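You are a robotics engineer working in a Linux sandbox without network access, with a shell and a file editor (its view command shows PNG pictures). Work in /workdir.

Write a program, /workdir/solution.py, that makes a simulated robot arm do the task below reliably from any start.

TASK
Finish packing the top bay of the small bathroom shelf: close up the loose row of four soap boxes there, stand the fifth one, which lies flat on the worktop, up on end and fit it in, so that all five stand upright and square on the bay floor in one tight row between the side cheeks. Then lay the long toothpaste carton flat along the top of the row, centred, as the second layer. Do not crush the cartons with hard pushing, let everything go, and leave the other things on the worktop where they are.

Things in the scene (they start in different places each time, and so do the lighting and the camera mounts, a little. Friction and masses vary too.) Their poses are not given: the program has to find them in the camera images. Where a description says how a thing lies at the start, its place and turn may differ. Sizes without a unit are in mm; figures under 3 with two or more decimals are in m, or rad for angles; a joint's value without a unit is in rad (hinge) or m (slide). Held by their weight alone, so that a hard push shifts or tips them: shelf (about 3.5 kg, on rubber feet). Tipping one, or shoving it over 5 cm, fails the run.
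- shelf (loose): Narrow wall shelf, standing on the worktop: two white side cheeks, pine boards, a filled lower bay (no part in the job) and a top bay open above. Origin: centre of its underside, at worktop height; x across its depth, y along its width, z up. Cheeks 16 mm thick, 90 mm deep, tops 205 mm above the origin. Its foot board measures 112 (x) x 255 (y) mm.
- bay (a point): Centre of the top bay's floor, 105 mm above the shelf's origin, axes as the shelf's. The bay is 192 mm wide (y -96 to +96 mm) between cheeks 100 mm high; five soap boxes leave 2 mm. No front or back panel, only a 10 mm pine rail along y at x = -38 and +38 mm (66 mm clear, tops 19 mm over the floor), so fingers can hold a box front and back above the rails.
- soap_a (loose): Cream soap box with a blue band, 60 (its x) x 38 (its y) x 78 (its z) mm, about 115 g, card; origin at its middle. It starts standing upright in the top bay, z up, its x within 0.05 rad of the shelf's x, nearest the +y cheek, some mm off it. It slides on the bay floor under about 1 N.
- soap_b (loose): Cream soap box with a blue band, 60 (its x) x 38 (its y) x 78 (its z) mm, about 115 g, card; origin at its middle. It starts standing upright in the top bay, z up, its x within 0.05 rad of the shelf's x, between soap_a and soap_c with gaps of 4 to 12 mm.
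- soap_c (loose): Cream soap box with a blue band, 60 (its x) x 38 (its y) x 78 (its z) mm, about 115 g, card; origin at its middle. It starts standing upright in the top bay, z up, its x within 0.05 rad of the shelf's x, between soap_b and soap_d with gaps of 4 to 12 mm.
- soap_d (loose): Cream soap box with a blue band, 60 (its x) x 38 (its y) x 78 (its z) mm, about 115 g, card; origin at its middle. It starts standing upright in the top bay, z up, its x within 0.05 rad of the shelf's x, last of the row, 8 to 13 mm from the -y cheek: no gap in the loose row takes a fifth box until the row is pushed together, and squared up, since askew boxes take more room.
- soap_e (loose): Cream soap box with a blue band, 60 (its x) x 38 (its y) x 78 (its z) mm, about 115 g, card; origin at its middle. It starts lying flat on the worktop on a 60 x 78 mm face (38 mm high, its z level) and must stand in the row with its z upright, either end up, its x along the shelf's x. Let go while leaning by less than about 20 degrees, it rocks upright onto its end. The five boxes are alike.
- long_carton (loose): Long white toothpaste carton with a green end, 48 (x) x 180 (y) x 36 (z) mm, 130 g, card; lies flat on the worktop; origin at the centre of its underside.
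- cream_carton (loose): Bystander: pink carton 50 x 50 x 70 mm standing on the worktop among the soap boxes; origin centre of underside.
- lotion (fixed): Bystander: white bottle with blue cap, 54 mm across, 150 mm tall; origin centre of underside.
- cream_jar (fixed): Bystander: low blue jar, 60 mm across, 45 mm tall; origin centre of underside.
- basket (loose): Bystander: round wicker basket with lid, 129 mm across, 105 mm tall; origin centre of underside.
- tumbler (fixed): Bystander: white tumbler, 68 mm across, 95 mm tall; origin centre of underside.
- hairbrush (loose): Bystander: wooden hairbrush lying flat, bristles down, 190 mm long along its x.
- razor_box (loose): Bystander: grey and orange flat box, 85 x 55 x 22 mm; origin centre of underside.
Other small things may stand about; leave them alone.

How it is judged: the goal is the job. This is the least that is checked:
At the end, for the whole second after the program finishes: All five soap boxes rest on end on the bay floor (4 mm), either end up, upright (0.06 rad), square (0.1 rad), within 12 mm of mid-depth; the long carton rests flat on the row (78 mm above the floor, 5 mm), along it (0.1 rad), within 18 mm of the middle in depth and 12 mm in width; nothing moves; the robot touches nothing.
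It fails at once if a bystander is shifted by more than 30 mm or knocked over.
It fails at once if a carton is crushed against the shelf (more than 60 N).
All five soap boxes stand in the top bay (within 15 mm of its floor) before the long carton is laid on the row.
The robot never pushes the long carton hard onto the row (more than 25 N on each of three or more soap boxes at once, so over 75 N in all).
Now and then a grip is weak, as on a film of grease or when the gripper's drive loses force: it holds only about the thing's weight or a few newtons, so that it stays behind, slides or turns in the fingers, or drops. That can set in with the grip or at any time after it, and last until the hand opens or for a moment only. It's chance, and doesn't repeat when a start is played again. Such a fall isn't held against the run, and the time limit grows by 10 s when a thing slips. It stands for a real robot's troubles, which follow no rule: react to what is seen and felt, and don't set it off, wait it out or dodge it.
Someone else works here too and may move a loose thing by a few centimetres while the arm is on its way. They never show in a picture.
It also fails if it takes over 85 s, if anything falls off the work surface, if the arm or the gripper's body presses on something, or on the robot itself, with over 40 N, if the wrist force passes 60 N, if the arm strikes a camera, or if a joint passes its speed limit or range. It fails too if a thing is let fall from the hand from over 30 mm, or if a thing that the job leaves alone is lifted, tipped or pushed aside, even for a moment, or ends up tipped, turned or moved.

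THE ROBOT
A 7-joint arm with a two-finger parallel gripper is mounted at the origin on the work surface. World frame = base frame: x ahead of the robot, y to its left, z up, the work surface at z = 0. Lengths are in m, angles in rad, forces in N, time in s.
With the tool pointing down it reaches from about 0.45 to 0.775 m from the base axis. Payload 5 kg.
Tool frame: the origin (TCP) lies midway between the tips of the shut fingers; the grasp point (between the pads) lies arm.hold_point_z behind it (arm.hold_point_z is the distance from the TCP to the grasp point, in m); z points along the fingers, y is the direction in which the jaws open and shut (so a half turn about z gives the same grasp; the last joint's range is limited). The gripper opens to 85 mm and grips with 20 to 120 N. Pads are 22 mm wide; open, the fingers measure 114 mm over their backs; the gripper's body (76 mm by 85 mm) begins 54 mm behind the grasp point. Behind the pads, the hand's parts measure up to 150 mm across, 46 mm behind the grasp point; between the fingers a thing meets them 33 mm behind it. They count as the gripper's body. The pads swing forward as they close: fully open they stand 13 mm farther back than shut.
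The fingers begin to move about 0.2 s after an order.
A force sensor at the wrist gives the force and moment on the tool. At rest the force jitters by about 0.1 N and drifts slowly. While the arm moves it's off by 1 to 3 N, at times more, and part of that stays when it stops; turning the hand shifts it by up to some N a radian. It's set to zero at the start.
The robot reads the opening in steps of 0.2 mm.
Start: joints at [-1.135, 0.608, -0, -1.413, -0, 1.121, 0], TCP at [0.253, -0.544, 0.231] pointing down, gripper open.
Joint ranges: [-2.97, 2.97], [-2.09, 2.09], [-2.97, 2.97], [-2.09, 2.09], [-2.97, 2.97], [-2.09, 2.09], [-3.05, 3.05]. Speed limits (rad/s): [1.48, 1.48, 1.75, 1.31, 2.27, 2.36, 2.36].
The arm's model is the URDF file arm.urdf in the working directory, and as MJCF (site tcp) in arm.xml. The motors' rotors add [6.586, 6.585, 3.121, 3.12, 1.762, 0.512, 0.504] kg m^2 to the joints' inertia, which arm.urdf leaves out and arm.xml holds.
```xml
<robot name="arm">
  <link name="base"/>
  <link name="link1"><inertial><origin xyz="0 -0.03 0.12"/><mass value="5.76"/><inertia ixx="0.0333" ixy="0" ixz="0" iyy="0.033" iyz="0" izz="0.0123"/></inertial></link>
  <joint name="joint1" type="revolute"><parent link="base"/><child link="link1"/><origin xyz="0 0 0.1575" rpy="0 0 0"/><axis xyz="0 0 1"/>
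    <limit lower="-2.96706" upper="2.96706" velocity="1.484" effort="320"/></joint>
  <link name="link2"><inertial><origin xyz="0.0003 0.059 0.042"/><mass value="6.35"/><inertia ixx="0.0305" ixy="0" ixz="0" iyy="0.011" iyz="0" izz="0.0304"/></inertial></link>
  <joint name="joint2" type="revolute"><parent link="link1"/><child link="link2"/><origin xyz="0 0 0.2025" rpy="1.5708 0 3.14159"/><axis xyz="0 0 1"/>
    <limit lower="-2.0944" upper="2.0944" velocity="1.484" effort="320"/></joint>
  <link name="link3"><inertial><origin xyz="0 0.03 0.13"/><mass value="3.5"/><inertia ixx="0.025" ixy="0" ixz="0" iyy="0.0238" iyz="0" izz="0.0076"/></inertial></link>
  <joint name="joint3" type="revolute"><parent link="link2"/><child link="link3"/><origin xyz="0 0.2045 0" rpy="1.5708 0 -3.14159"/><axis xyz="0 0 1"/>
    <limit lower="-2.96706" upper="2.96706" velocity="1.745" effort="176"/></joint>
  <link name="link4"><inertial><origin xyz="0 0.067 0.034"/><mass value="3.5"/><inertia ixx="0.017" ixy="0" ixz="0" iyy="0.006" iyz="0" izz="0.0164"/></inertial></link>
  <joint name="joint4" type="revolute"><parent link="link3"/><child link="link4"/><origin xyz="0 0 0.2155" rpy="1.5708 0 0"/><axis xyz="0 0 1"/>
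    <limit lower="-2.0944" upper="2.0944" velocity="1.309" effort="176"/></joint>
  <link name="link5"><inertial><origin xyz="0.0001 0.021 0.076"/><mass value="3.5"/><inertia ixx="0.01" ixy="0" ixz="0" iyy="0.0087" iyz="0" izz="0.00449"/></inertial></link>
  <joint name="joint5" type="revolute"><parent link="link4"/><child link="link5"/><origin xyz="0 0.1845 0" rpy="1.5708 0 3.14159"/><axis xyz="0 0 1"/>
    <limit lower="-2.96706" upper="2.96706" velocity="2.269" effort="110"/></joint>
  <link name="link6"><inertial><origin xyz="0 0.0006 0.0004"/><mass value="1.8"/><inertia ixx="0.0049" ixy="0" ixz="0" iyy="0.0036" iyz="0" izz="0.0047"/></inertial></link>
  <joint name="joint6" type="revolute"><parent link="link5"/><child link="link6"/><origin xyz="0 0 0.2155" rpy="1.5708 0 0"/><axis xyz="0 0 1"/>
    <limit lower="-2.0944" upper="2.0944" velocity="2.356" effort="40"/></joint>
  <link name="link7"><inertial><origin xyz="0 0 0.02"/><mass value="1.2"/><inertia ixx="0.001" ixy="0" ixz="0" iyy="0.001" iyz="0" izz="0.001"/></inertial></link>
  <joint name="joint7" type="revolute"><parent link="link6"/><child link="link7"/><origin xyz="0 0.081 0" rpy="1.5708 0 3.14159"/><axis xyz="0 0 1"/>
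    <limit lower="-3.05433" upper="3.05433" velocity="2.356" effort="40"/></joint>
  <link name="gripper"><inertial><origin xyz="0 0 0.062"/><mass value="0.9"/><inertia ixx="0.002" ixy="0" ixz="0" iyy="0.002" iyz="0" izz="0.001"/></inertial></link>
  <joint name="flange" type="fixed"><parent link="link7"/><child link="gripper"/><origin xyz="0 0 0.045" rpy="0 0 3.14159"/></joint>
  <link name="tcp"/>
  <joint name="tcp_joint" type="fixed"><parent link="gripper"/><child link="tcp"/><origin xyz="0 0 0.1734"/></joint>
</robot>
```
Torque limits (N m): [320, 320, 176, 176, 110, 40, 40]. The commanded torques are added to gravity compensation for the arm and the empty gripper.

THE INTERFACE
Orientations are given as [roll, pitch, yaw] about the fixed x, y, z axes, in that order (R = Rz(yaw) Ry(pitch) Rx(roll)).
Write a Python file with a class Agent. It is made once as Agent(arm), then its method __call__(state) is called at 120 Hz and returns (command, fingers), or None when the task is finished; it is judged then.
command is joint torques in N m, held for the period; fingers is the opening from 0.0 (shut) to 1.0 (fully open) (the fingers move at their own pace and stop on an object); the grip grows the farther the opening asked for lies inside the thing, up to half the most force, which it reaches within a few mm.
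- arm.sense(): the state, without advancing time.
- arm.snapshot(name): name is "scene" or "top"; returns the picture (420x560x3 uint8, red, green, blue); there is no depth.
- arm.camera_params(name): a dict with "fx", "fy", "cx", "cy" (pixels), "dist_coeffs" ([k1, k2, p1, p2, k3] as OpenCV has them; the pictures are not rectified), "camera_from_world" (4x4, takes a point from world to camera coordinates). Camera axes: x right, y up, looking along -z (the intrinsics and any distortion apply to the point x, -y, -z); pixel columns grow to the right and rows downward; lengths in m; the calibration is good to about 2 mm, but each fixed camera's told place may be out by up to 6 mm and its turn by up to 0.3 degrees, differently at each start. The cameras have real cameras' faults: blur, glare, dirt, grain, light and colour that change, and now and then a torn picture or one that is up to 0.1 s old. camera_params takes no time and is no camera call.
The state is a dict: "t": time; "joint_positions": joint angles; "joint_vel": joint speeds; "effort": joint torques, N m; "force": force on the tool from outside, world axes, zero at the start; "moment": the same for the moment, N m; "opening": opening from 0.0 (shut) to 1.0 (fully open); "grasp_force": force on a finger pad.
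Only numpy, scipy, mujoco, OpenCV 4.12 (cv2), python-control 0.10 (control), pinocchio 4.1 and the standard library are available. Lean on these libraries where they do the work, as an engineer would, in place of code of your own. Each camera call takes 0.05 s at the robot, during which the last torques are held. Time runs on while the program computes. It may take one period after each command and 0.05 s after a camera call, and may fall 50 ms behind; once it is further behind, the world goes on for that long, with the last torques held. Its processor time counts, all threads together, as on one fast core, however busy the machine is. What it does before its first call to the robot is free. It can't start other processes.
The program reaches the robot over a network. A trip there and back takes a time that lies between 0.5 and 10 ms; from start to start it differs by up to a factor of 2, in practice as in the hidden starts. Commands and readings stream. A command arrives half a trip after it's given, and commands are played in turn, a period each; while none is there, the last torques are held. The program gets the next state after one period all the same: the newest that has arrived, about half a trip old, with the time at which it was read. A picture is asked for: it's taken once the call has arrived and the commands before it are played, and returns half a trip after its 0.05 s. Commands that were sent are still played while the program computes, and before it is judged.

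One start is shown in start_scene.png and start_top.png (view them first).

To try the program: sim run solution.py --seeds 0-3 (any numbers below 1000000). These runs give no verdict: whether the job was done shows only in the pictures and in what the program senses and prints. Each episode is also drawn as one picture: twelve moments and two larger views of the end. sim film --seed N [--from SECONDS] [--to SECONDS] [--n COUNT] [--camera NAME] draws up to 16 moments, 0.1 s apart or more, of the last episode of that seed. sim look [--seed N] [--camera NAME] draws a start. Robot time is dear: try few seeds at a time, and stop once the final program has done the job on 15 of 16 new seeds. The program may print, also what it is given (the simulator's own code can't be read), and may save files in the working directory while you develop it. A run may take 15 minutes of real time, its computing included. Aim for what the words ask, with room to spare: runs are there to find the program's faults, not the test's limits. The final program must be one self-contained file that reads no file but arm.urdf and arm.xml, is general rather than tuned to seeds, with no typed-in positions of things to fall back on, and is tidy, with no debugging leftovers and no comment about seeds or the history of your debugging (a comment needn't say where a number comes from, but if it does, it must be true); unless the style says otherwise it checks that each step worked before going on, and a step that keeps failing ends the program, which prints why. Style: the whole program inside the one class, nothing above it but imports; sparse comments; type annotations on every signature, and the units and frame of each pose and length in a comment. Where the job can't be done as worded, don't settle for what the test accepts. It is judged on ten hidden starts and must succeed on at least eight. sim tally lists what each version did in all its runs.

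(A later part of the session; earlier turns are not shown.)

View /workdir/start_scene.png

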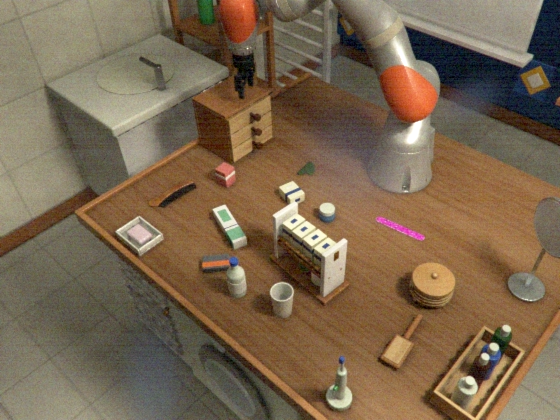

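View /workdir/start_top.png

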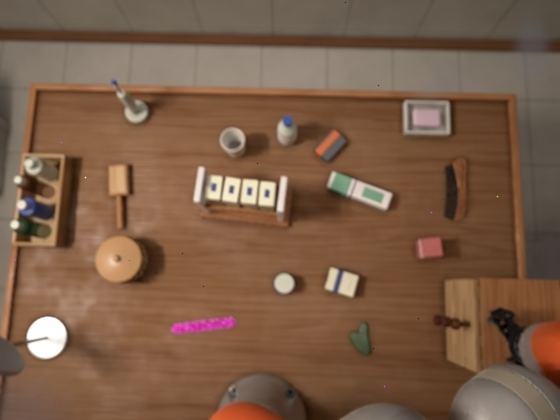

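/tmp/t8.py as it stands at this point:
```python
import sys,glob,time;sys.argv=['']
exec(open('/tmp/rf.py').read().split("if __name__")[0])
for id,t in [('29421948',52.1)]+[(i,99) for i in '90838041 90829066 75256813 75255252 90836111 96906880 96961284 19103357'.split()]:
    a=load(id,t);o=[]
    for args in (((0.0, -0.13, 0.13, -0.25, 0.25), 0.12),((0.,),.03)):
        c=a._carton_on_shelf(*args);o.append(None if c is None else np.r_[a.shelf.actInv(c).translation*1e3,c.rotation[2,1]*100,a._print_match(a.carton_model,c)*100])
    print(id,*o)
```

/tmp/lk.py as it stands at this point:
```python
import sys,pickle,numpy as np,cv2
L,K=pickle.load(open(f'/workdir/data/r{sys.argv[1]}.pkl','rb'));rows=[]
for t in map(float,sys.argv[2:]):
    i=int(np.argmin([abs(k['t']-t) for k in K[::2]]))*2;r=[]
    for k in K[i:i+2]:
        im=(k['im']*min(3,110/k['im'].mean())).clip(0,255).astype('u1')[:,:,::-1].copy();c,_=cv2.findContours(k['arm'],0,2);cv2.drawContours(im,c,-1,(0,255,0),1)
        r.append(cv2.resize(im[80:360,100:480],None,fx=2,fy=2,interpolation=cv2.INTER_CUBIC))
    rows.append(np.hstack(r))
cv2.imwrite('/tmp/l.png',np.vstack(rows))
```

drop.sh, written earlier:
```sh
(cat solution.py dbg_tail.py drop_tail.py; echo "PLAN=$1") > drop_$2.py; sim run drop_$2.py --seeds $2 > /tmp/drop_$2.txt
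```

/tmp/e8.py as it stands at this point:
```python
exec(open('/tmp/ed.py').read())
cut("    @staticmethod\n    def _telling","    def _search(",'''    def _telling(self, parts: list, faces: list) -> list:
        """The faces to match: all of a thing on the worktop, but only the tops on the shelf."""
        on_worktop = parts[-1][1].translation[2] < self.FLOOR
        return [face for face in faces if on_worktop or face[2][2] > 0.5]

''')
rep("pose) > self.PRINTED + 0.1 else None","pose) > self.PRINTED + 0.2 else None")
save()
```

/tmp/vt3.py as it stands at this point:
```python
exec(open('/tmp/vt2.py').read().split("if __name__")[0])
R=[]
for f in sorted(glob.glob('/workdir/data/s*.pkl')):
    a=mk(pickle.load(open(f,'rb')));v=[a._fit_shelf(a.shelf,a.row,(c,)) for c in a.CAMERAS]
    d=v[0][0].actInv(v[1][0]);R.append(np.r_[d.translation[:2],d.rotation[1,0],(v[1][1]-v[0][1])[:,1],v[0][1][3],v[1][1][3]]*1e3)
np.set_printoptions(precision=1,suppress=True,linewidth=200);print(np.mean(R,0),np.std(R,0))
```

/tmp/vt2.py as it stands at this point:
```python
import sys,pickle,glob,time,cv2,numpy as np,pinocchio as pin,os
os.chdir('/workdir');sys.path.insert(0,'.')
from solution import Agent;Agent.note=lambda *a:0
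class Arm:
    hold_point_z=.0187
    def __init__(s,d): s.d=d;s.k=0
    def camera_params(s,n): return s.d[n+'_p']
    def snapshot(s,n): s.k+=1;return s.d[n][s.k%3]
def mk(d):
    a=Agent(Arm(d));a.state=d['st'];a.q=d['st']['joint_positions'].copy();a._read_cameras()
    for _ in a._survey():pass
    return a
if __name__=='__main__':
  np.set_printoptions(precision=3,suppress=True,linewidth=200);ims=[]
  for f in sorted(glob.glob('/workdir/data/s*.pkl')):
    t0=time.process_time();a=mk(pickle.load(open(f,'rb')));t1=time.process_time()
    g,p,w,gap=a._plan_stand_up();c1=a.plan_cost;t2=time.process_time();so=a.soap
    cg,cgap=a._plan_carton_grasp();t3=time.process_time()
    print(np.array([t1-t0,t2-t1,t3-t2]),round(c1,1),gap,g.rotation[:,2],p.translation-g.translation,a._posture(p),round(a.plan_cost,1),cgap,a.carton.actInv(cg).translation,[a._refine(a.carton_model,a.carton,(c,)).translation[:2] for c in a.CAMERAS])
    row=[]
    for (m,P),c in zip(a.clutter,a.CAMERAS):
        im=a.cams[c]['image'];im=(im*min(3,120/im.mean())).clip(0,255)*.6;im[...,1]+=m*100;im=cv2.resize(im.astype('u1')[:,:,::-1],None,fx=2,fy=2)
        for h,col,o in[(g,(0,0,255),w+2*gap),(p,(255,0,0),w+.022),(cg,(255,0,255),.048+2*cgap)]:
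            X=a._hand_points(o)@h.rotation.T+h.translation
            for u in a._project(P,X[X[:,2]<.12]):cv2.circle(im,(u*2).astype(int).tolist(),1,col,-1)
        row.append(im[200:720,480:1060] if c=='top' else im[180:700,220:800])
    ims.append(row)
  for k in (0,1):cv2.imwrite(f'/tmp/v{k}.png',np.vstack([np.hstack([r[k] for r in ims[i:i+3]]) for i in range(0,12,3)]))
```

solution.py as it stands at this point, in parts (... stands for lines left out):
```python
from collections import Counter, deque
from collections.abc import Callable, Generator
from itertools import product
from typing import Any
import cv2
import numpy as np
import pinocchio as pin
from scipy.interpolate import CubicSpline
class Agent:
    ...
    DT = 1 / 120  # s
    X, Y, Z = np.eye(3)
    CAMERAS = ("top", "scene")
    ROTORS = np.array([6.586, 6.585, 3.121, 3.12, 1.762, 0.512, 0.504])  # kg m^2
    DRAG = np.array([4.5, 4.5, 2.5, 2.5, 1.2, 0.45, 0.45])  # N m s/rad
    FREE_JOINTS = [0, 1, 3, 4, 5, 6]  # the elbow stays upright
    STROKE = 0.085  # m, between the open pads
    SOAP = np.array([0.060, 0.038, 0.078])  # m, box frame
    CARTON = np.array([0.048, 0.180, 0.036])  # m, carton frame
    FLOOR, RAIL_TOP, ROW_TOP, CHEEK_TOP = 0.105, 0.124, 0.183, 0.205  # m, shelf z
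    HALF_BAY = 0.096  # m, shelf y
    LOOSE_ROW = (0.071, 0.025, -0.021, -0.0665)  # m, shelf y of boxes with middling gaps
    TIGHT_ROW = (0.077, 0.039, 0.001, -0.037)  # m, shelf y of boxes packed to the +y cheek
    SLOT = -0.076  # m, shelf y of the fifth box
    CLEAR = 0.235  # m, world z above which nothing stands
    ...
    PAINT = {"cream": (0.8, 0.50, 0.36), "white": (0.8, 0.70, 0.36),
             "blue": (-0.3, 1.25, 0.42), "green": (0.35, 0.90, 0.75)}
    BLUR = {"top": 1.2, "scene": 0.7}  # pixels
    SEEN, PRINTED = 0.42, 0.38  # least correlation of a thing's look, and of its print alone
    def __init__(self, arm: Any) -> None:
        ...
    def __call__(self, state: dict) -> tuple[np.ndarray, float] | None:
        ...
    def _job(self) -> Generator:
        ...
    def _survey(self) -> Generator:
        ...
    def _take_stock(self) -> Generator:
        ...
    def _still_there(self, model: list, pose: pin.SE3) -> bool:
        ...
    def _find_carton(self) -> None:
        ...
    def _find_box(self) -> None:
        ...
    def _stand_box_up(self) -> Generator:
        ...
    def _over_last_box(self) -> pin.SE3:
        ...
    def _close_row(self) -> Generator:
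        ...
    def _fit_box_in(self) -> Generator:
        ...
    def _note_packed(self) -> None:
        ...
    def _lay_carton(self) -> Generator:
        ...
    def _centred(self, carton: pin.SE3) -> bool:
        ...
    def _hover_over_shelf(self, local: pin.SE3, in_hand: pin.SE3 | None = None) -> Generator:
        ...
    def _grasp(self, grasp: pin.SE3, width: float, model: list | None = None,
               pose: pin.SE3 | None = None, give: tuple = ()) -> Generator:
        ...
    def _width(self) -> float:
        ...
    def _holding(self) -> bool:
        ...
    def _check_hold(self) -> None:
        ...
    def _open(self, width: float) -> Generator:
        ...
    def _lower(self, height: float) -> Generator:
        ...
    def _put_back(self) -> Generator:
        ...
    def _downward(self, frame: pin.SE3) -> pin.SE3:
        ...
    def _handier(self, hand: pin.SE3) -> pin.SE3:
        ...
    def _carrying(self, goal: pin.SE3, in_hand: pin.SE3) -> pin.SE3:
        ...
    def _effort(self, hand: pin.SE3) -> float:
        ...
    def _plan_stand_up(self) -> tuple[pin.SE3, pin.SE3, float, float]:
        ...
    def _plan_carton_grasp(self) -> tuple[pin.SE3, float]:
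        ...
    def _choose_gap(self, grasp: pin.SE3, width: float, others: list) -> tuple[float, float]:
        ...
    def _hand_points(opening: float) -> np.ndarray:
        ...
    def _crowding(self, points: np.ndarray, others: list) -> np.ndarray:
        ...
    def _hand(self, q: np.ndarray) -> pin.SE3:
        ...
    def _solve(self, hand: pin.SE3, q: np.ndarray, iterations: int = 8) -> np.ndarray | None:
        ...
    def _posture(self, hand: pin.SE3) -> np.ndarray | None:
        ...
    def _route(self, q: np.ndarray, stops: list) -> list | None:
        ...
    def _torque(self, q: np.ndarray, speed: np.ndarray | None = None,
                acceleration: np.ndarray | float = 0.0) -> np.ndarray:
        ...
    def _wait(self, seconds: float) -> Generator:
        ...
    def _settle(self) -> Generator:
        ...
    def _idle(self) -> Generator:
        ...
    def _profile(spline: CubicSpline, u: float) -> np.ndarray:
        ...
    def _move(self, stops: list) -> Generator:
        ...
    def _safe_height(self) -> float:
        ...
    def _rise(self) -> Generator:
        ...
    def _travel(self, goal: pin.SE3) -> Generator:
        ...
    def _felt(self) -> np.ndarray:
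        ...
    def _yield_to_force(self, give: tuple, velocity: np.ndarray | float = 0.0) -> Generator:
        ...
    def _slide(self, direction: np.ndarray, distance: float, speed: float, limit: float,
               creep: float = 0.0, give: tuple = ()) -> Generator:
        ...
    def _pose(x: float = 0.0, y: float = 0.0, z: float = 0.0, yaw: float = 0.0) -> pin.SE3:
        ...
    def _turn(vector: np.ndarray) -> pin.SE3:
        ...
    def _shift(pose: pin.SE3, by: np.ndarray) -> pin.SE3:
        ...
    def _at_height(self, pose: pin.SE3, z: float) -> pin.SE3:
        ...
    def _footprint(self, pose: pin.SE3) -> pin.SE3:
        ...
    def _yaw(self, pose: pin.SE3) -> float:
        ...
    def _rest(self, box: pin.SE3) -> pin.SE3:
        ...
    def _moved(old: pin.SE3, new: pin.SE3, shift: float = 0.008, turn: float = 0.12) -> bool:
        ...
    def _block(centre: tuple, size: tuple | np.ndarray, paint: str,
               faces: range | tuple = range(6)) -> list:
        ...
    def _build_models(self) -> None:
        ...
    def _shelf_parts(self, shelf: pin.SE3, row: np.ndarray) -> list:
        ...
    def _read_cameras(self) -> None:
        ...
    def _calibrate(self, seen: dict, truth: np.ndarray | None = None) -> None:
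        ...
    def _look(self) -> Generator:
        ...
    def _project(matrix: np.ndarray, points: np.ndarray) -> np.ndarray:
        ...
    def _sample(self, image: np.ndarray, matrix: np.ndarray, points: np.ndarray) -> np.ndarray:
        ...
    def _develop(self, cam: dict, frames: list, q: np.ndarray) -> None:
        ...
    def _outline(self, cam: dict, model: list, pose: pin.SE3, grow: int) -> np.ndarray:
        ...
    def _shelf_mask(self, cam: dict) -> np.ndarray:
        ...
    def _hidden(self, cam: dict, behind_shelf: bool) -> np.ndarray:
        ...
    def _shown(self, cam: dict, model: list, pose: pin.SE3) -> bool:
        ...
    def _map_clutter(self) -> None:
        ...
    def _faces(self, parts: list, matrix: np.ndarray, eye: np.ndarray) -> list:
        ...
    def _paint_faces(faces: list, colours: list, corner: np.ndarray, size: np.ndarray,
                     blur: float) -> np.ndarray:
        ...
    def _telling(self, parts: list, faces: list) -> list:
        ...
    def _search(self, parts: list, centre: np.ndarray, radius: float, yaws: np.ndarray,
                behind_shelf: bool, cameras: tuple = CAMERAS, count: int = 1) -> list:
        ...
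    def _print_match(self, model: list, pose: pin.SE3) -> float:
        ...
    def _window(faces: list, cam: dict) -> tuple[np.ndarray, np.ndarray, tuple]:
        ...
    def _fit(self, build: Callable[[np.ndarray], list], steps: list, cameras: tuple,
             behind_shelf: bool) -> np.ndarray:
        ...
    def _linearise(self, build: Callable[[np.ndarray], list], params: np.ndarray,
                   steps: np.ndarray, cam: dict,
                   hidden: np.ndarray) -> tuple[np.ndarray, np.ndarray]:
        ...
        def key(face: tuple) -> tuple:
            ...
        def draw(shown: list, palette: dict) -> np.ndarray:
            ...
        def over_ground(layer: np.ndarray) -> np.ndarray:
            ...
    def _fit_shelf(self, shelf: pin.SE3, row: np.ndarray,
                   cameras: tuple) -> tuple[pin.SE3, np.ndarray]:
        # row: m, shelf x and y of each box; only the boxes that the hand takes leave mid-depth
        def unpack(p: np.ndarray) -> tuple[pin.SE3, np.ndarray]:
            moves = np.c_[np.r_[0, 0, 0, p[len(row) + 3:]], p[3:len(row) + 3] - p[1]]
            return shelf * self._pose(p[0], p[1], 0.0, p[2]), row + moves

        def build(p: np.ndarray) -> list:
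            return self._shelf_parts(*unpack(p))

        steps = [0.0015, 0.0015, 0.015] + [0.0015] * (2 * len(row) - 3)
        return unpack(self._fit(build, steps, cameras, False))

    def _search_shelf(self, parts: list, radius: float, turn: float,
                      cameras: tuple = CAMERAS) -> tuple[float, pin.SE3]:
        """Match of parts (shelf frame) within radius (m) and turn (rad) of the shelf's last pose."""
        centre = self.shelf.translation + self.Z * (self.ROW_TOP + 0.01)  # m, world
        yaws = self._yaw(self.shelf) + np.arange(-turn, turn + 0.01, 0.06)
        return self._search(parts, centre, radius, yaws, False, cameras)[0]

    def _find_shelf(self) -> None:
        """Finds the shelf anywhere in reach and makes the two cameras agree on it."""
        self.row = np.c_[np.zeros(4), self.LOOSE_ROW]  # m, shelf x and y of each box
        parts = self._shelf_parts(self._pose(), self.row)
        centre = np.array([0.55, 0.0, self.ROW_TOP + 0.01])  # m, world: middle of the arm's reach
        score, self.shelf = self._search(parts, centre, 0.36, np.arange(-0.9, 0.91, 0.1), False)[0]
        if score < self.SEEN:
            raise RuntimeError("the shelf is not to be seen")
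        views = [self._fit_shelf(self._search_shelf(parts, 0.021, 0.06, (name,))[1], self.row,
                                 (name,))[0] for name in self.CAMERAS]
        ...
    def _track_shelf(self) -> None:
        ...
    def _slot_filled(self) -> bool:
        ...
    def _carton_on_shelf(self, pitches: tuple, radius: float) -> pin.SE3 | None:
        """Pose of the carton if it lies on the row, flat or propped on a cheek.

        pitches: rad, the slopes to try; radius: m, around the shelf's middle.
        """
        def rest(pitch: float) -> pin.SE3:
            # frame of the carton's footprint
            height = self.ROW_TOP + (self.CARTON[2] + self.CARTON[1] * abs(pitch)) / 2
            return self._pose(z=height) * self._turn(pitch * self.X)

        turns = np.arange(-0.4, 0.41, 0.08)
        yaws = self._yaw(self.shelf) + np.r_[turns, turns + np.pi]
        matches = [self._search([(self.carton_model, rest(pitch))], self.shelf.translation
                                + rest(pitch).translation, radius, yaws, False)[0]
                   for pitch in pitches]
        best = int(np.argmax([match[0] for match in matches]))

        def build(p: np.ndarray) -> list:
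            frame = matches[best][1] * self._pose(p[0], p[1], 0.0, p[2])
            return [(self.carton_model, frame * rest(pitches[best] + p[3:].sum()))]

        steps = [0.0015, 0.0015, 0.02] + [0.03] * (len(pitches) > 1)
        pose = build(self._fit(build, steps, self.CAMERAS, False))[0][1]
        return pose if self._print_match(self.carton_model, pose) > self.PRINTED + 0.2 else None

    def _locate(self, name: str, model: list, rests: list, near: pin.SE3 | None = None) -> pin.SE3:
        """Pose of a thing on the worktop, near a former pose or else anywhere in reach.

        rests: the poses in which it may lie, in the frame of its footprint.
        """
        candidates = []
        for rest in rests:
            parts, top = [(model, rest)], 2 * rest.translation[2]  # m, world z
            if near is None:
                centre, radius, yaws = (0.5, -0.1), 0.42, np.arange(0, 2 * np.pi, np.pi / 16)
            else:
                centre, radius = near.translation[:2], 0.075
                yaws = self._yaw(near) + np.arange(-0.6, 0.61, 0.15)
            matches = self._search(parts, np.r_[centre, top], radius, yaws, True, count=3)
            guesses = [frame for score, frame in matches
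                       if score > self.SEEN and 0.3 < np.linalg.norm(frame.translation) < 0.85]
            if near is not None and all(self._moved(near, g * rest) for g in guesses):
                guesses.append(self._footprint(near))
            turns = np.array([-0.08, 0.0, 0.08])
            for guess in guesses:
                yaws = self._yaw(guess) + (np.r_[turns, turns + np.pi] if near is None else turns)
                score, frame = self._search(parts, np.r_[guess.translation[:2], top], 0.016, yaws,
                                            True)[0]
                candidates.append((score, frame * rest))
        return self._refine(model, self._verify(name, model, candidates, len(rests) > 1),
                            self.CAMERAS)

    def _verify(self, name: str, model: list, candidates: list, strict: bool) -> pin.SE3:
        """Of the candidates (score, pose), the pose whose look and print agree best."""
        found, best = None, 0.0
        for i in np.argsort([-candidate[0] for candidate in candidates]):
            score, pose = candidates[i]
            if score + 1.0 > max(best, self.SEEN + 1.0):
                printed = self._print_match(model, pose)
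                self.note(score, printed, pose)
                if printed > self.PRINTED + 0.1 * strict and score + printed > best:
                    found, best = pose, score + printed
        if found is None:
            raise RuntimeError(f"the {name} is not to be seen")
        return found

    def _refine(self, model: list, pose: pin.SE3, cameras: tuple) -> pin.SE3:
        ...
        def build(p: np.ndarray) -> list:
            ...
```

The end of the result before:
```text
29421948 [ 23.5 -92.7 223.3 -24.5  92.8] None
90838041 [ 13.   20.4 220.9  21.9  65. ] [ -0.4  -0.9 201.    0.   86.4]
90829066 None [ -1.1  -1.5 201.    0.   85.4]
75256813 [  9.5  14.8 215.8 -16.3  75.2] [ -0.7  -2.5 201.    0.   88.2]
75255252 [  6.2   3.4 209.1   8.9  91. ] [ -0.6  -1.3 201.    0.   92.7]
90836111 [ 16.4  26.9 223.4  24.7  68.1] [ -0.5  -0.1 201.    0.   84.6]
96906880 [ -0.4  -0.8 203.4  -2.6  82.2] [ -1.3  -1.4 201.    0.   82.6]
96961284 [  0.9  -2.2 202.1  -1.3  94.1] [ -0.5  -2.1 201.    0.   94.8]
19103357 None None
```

```bash
cd /workdir; cat > /tmp/e9.py <<'E'
exec(open('/tmp/ed.py').read())
cut("        turns = np.arange(-0.4, 0.41, 0.08)","    def _locate",'''        def build(p: np.ndarray) -> list:
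            pose = frame * self._pose(p[0], p[1], 0.0, p[2]) * rest(pitch + p[3:].sum())
            return [(self.carton_model, pose)]

        turns = np.arange(-0.4, 0.41, 0.08)
        yaws = self._yaw(self.shelf) + np.r_[turns, turns + np.pi]
        found, best = None, self.PRINTED + 0.2
        for pitch in pitches:
            centre = self.shelf.translation + rest(pitch).translation  # m, world
            _, frame = self._search([(self.carton_model, rest(pitch))], centre, radius, yaws, False)[0]
            steps = [0.0015, 0.0015, 0.02] + [0.03] * (pitch != 0)
            pose = build(self._fit(build, steps, self.CAMERAS, False))[0][1]
            printed = self._print_match(self.carton_model, pose) + 0.05 * (pitch == 0)
            if printed > best:
                found, best = pose, printed
        return found

''')
rep("                self.note(score, printed, pose)\n","")
save()
E
python /tmp/e9.py; OMP_NUM_THREADS=1 python /tmp/t8.py; sh drop.sh "{3:'hover'}" 3 &  sh drop.sh "{1:1.6,4:1.3}" 8 &  sh drop.sh "{3:'low'}" 10 & sh drop.sh "{4:1.2}" 11; wait; cat /tmp/drop_{3,8,10,11}.txt | grep -v -E "calib|\] shelf|slide"
```

```text
29421948 [ 23.5 -92.7 223.3 -24.5  92.8] None
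90838041 [ -0.3  -0.8 201.    0.   85.9] [ -0.4  -0.9 201.    0.   86.4]
90829066 [ -1.2  -1.6 201.    0.   85.4] [ -1.1  -1.5 201.    0.   85.4]
75256813 [ -1.   -2.4 201.    0.   88.3] [ -0.7  -2.5 201.    0.   88.2]
75255252 [ -0.6  -1.4 201.    0.   92.6] [ -0.6  -1.3 201.    0.   92.7]
90836111 [ -0.5  -0.3 201.    0.   84.6] [ -0.5  -0.1 201.    0.   84.6]
96906880 [ -1.3  -1.4 201.    0.   82.7] [ -1.3  -1.4 201.    0.   82.6]
96961284 [ -0.6  -2.  201.    0.   94.2] [ -0.5  -2.1 201.    0.   94.8]
19103357 None None
seed 3: ran (52.42 s, 12.95 s of it while the program computed)
  peaks (forces smoothed over 0.04 s; joint_speed as a share of its limit): {'wrist_N': 13.24, 'joint_speed': 0.7}; upsets: ['soap_e was moved 25 mm at 4.3 s']
  printed:
    id 67887946
    [0.2] loc soap box 0.61 0.93 [ 509.8 -361.8   19.  2182.4] 
    [0.2] loc carton 0.64 0.92 [ 336.8 -294.    18.   159.8] 
    [6.5] loc soap box 0.74 0.93 [ 496.9 -339.3   19.  2182.2] [-12.9  21.4   0.    0.2]
    [7.7] loc soap box 0.79 0.92 [ 497.1 -339.4   19.  2183.6] [ 0.2 -0.1  0.   1.4]
    [9.8] grip 58.9 64 [ 0.5  0.2 -0.2]
    [18.4] loc standing box 0.59 0.91 [ 437.3 -262.2   39.  2186.8] [ 0.1 -3.1 -0.1  4.6]
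    [21.4] grip 58.7 65 [-0.6 -0.4  5.2]
    [26.8] loc standing box 0.71 0.93 [ 436.6 -259.2   39.  2191.5] [-0.7 -0.1  0.  10.8]
    [28.8] grip 58.5 64 [ 0.2 -0.  -0.6]
    [29.8] WEAK 33
    [29.9] weak end 70
    [30.9] FORCED DROP hover [ -1.5 -79.1 305. ]
    [31.1] WEAK 42
    31.5 s, fit box in: the thing slipped out of the fingers
    [31.5] weak end 0
    [35.7] slot False [array([68.9, 66.4, 67.7, 72.4, -5.7], dtype=float32), array([ 0.4, -7.7])]
    [35.7] locate fail soap box [0.69, 0.6, 0.52]
    35.7 s, take stock: the soap box is not to be seen
    [39.9] slot False [array([ 70.5,  65.3,  66.6,  71.3, -11.9], dtype=float32), array([ 0.2, -7.7])]
    [39.9] locate fail soap box [0.69, 0.6, 0.52]
    39.9 s, take stock: the soap box is not to be seen
    [44.1] slot False [array([ 70. ,  67. ,  66.8,  69.6, -11.9], dtype=float32), array([ 0.3, -7.6])]
    [44.1] locate fail soap box [0.68, 0.6, 0.52]
    44.1 s, take stock: the soap box is not to be seen
    [48.4] slot False [array([69. , 66.5, 67. , 73.4, -5.5], dtype=float32), array([ 0.4, -7.7])]
    [48.4] locate fail soap box [0.69, 0.6, 0.52]
    48.4 s, take stock: the soap box is not to be seen
    Giving up: the step 'take stock' keeps failing.
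seed 3 drawn, picture: /workdir/pics/film_29_3.png
1 run
seed 8: ran (52.27 s, 8.78 s of it while the program computed)
  peaks (forces smoothed over 0.04 s; joint_speed as a share of its limit): {'wrist_N': 17.2, 'joint_speed': 0.71}; upsets: ['soap_e was moved 16 mm at 4.3 s']
  printed:
    id 67890345
    [0.2] loc soap box 0.59 0.65 [ 447.4 -146.3   19.  2874.2] 
    [0.2] loc carton 0.69 0.91 [ 511.  -386.9   18.  -370.7] 
    [4.9] loc soap box 0.71 0.63 [ 457.9 -131.3   19.  2880. ] [ 9.7 13.7  0.   0.7]
    [6.2] loc soap box 0.68 0.58 [ 457.5 -131.3   19.  2878.7] [-0.3  0.   0.  -1.2]
    [8.3] grip 58.7 64 [ 0.3 -0.1 -0.9]
    [9.9] FORCED DROP 1.6 [-180.7 -356.9  140. ]
    [10.1] WEAK 28
    10.5 s, stand box up: the thing slipped out of the fingers
    [10.5] weak end 0
    [14.9] slot False []
    [14.9] loc soap box 0.6 0.72 [ 485.6 -194.2   19.  2169.5] 
    [20.5] loc soap box 0.67 0.52 [ 486.1 -194.1   19.  2172.5] [0.5 0.1 0.  3.1]
    [22.6] grip 58.7 64 [ 0.2 -0.1 -0.8]
    [29.2] loc standing box 0.72 0.81 [ 588.1 -197.2   39.  2568.7] [ 2.7 -2.6 -0.6 -0.7]
    [32.3] grip 58.7 65 [-0.3 -0.6  5.3]
    [37.8] loc standing box 0.65 0.81 [ 584.8 -194.7   39.  2561. ] [ -1.   -0.    0.  -10.1]
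    [39.8] grip 58.5 66 [-0.8  0.4  3.7]
    [41.1] FORCED DROP 1.3 [ -26.2 -241.9  305. ]
    [41.3] WEAK 37
    41.7 s, fit box in: the thing slipped out of the fingers
    [41.7] weak end 0
    [45.6] slot False [array([57.7, 52.6, 40. , 39.7, -5.6], dtype=float32), array([-0.1, -6.5])]
    [45.6] loc soap box 0.59 0.87 [  536.7    -8.2    30.  -1631.4] 
    48.3 s, stand box up: the path is out of reach
    49.6 s, stand box up: the path is out of reach
    50.7 s, stand box up: the path is out of reach
    Giving up: the step 'stand box up' keeps failing.
seed 8 drawn, picture: /workdir/pics/film_28_8.png
1 run
seed 10: ran (48.64 s, 13.6 s of it while the program computed)
  peaks (forces smoothed over 0.04 s; joint_speed as a share of its limit): {'wrist_N': 12.81, 'joint_speed': 0.7}
  printed:
    id 67885992
    [0.2] loc soap box 0.59 0.94 [  642.5  -288.1    19.  -3073.6] 
    [0.2] loc carton 0.58 0.83 [ 409.2 -218.5   18.   -42.3] 
    [6.6] loc soap box 0.75 0.92 [  643.7  -287.5    19.  -3066.5] [ 0.1 -0.5  0.  -0.2]
    [8.7] grip 58.7 64 [-0.1  0.1 -1.3]
    [14.8] loc standing box 0.88 0.93 [ 622.7 -241.7   39.  2811.5] [-1.1  5.  -6.3 -5.3]
    [17.8] grip 58.7 65 [-0.6  0.4  4.6]
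    [22.7] loc standing box 0.9 0.93 [ 623.8 -246.7   39.  2816.4] [ 0.3 -0.2  0.   8. ]
    [24.7] grip 58.5 64 [ 0.   0.1 -0. ]
    [27.8] FORCED DROP low [ -0.  -70.  274.7]
    [28.0] WEAK 37
    28.6 s, fit box in: the thing slipped out of the fingers
    [28.6] weak end 5
    [32.1] slot False [array([83.8, 86.3, 73. , 82.9,  2.9], dtype=float32), array([-1.2, -7.8])]
    [32.1] locate fail soap box [0.6, 0.63, 0.56]
    32.1 s, take stock: the soap box is not to be seen
    [36.4] slot False [array([83.9, 85.9, 74.5, 91. ,  3. ], dtype=float32), array([-1.2, -7.8])]
    [36.4] locate fail soap box [0.6, 0.62, 0.56]
    36.4 s, take stock: the soap box is not to be seen
    [40.5] slot False [array([84.3, 86.6, 74.4, 90.7,  1. ], dtype=float32), array([-1.2, -7.9])]
    [40.5] locate fail soap box [0.67, 0.6, 0.64]
    40.5 s, take stock: the soap box is not to be seen
    [44.6] slot False [array([84. , 87.1, 74. , 90.6,  2.3], dtype=float32), array([-1.2, -7.8])]
    [44.6] locate fail soap box [0.67, 0.6, 0.63]
    44.6 s, take stock: the soap box is not to be seen
    Giving up: the step 'take stock' keeps failing.
seed 10 drawn, picture: /workdir/pics/film_27_10.png
1 run
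seed 11: stopped at 10.48 s: the arm or the gripper's body pressed on something with over 40 N (arm wrist1 on mini_drawers_c1) (10.48 s, 2.17 s of it while the program computed)
  peaks (forces smoothed over 0.04 s; joint_speed as a share of its limit): {'wrist_N': 12.83, 'joint_speed': 0.7}
  printed:
    id 67884730
    [0.2] loc soap box 0.55 0.91 [ 543.1 -274.    19.  2739.8] 
    [0.2] loc carton 0.52 0.89 [ 375.  -353.3   18.  -340.2] 
    [5.4] loc soap box 0.69 0.89 [ 543.2 -274.3   19.  2733.7] [ 0.1 -0.3  0.  -8. ]
    [7.5] grip 58.7 64 [-0.3  0.1 -1.4]
seed 11 drawn, picture: /workdir/pics/film_26_11.png
1 run
```

```bash
cd /workdir; python /tmp/lk.py 67887946 35.7; cp /tmp/l.png /tmp/a.png; python /tmp/lk.py 67890345 45.6; cp /tmp/l.png /tmp/b.png; python /tmp/lk.py 67885992 32.1; python -c "
import cv2,numpy as np
cv2.imwrite('/tmp/l.png',np.vstack([cv2.imread(f'/tmp/{n}.png') for n in 'abl']))"
```

View /tmp/l.png

View /workdir/pics/film_26_11.png

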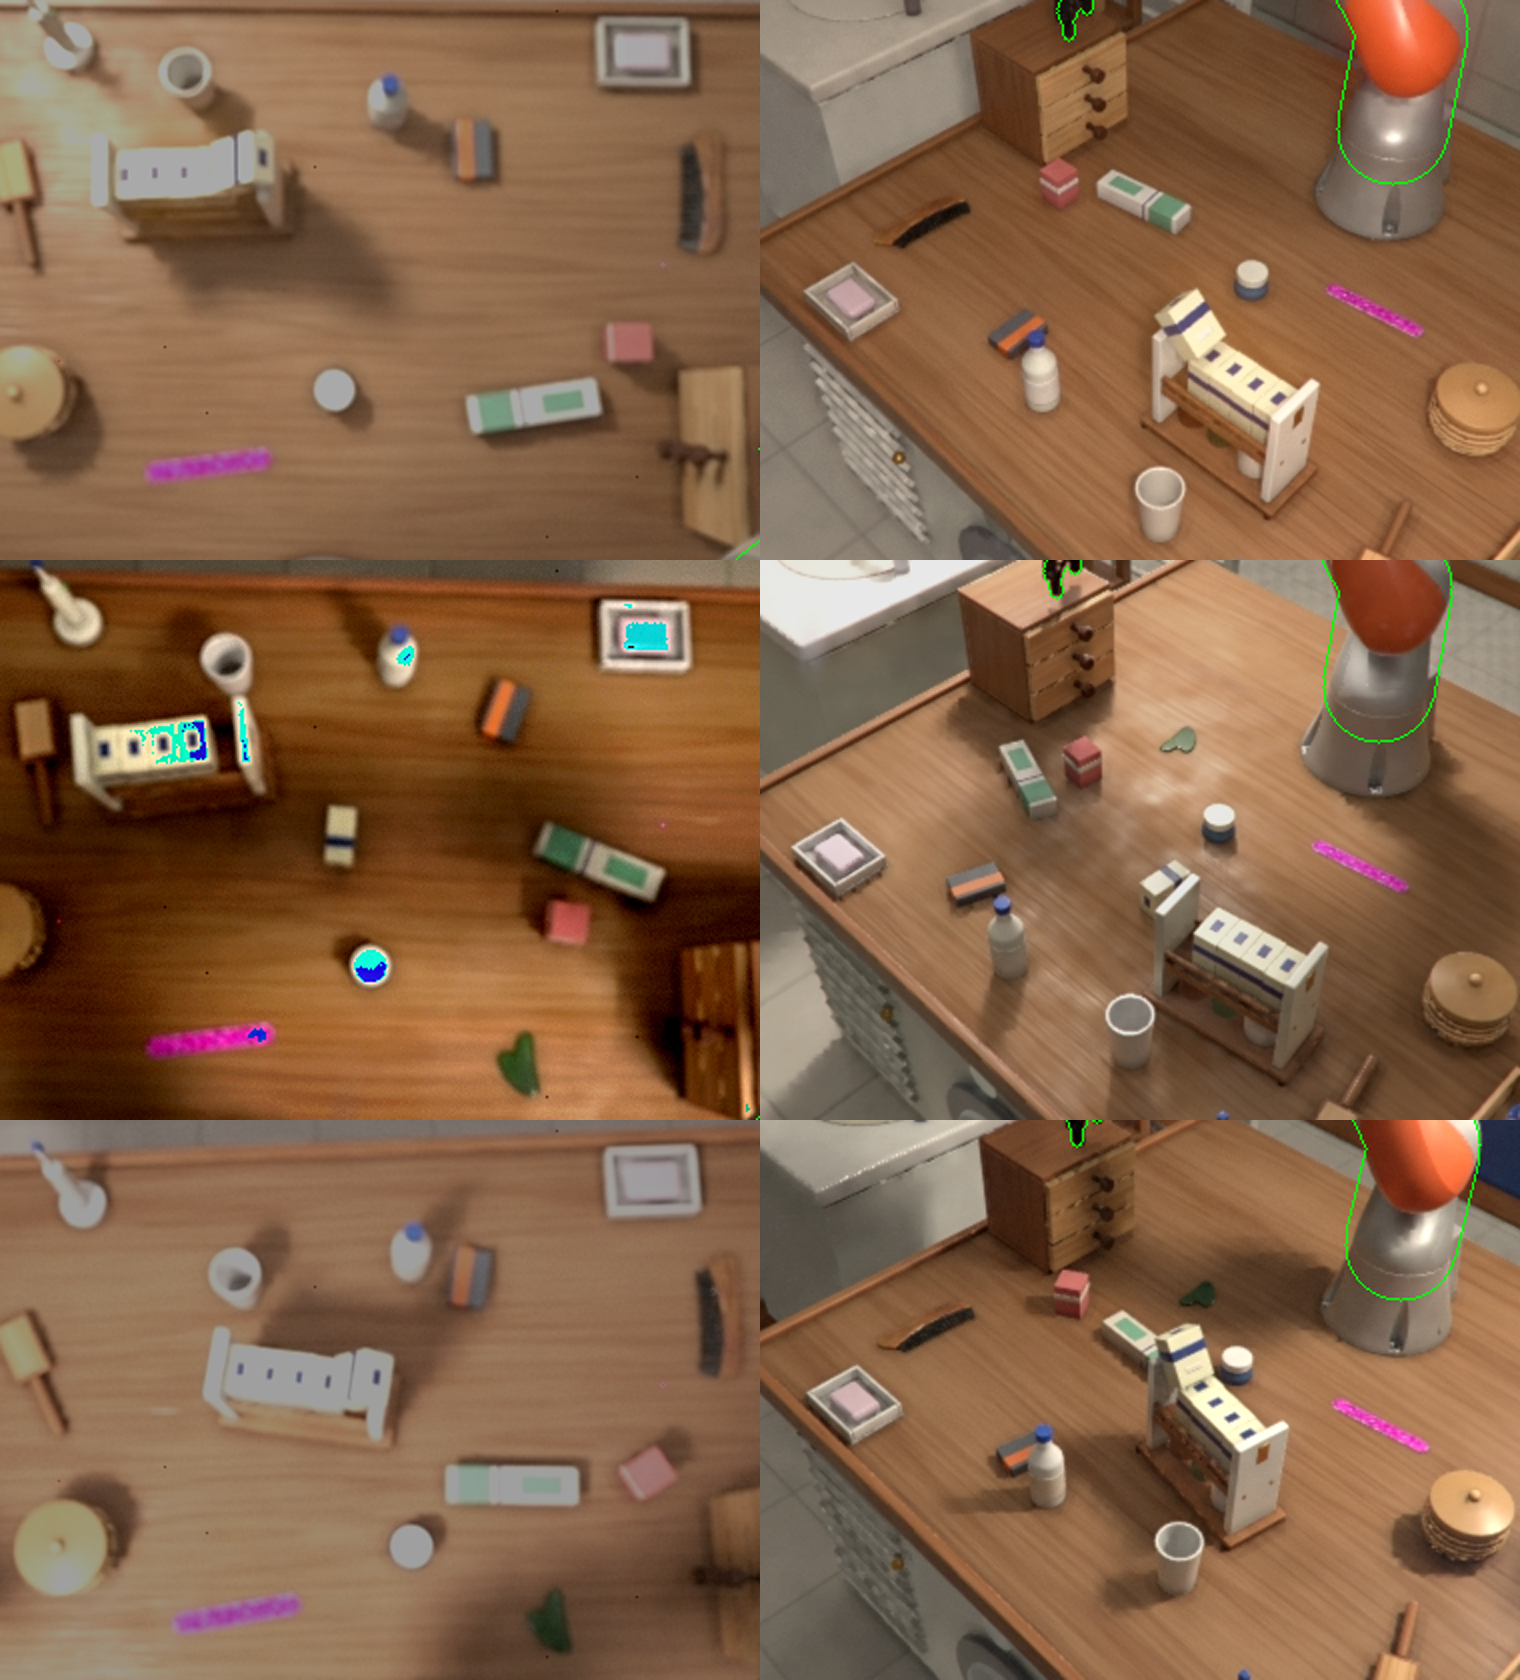

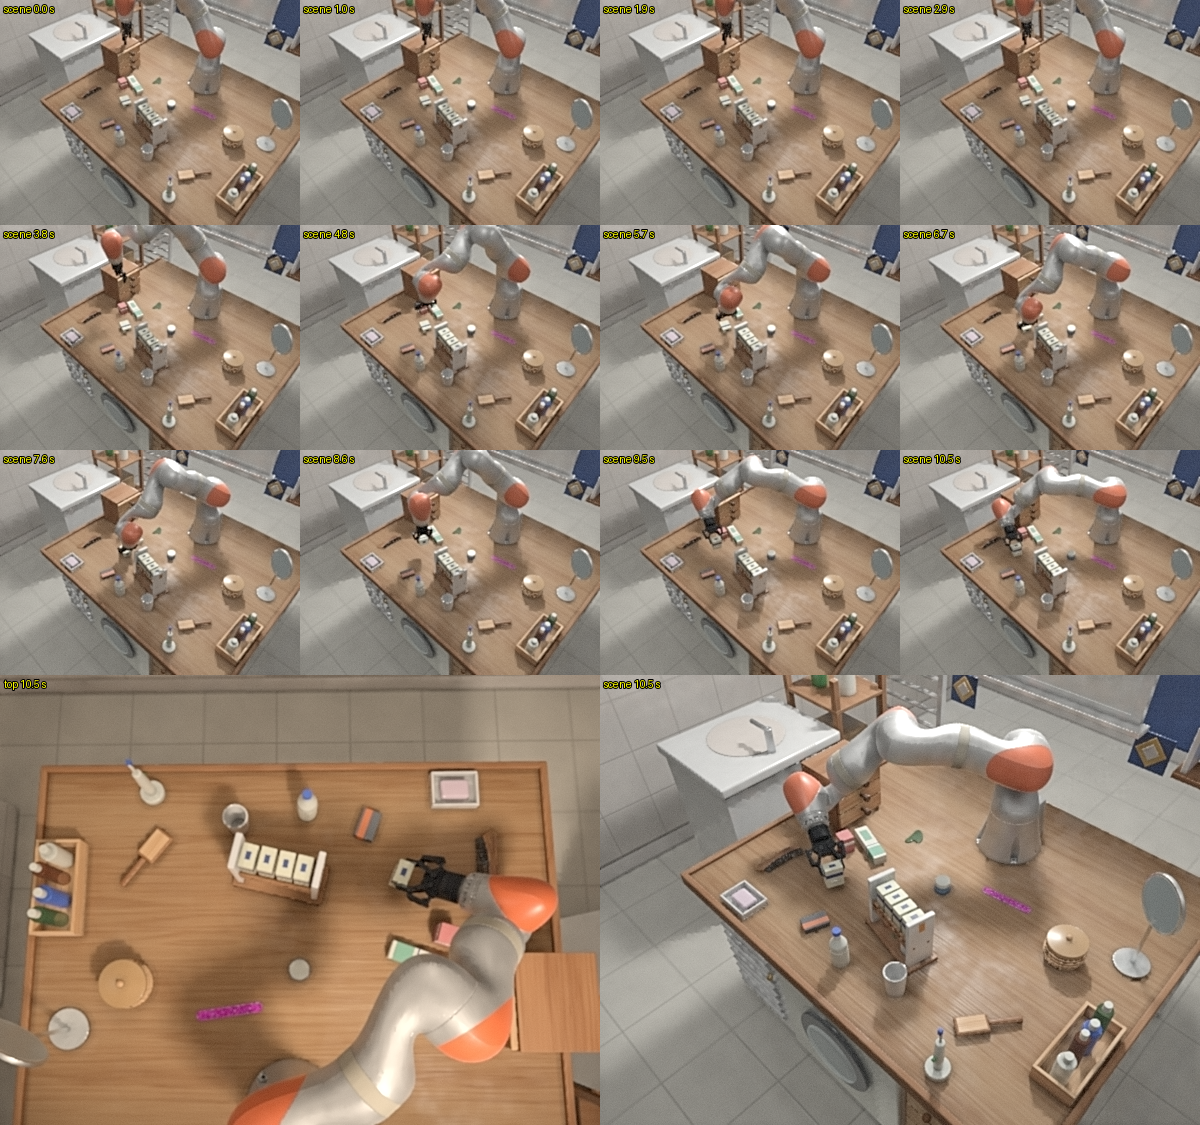

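```bash
cd /workdir; cat > /tmp/t9.py <<'E'
exec(open('/tmp/vt2.py').read().split("if __name__")[0])
ims=[]
for f in sorted(glob.glob('/workdir/data/s*.pkl')):
    a=mk(pickle.load(open(f,'rb')));row=[]
    for (m,P),(n,cam) in zip(a.clutter,a.cams.items()):
        light=cv2.GaussianBlur(cam['paint'][...,0],(0,0),1.2)
        slope=np.hypot(cv2.Sobel(light,-1,1,0),cv2.Sobel(light,-1,0,1))
        ground = np.mgrid[0.3:0.75:20j, -0.4:0.4:30j, 0:0:1j].reshape(3, -1).T
        th=3.0*np.median(a._sample(slope,P,ground))
        e=np.uint8((slope>th)|(m>0.45))
        e=cv2.morphologyEx(e,cv2.MORPH_CLOSE,cv2.getStructuringElement(cv2.MORPH_ELLIPSE,(13,13)))
        _,lab=cv2.connectedComponents(1-e,connectivity=4)
        l=a._sample(lab,P,ground);cnt=np.bincount(l,minlength=lab.max()+1);cnt[0]=0
        b=cnt[lab]<10
        im=cam['image'];im=(im*min(3.,120/im.mean())).clip(0,255)*.7;im[...,1]+=b*70;im=im.astype('u1')[:,:,::-1]
        row.append(im[70:,230:] if n=='top' else im[:350,100:430])
    ims.append(np.hstack(row))
cv2.imwrite('/tmp/v0.png',np.vstack([np.hstack(ims[i:i+3]) for i in range(0,12,3)]))
E
OMP_NUM_THREADS=1 python /tmp/t9.py
```

View /tmp/v0.png

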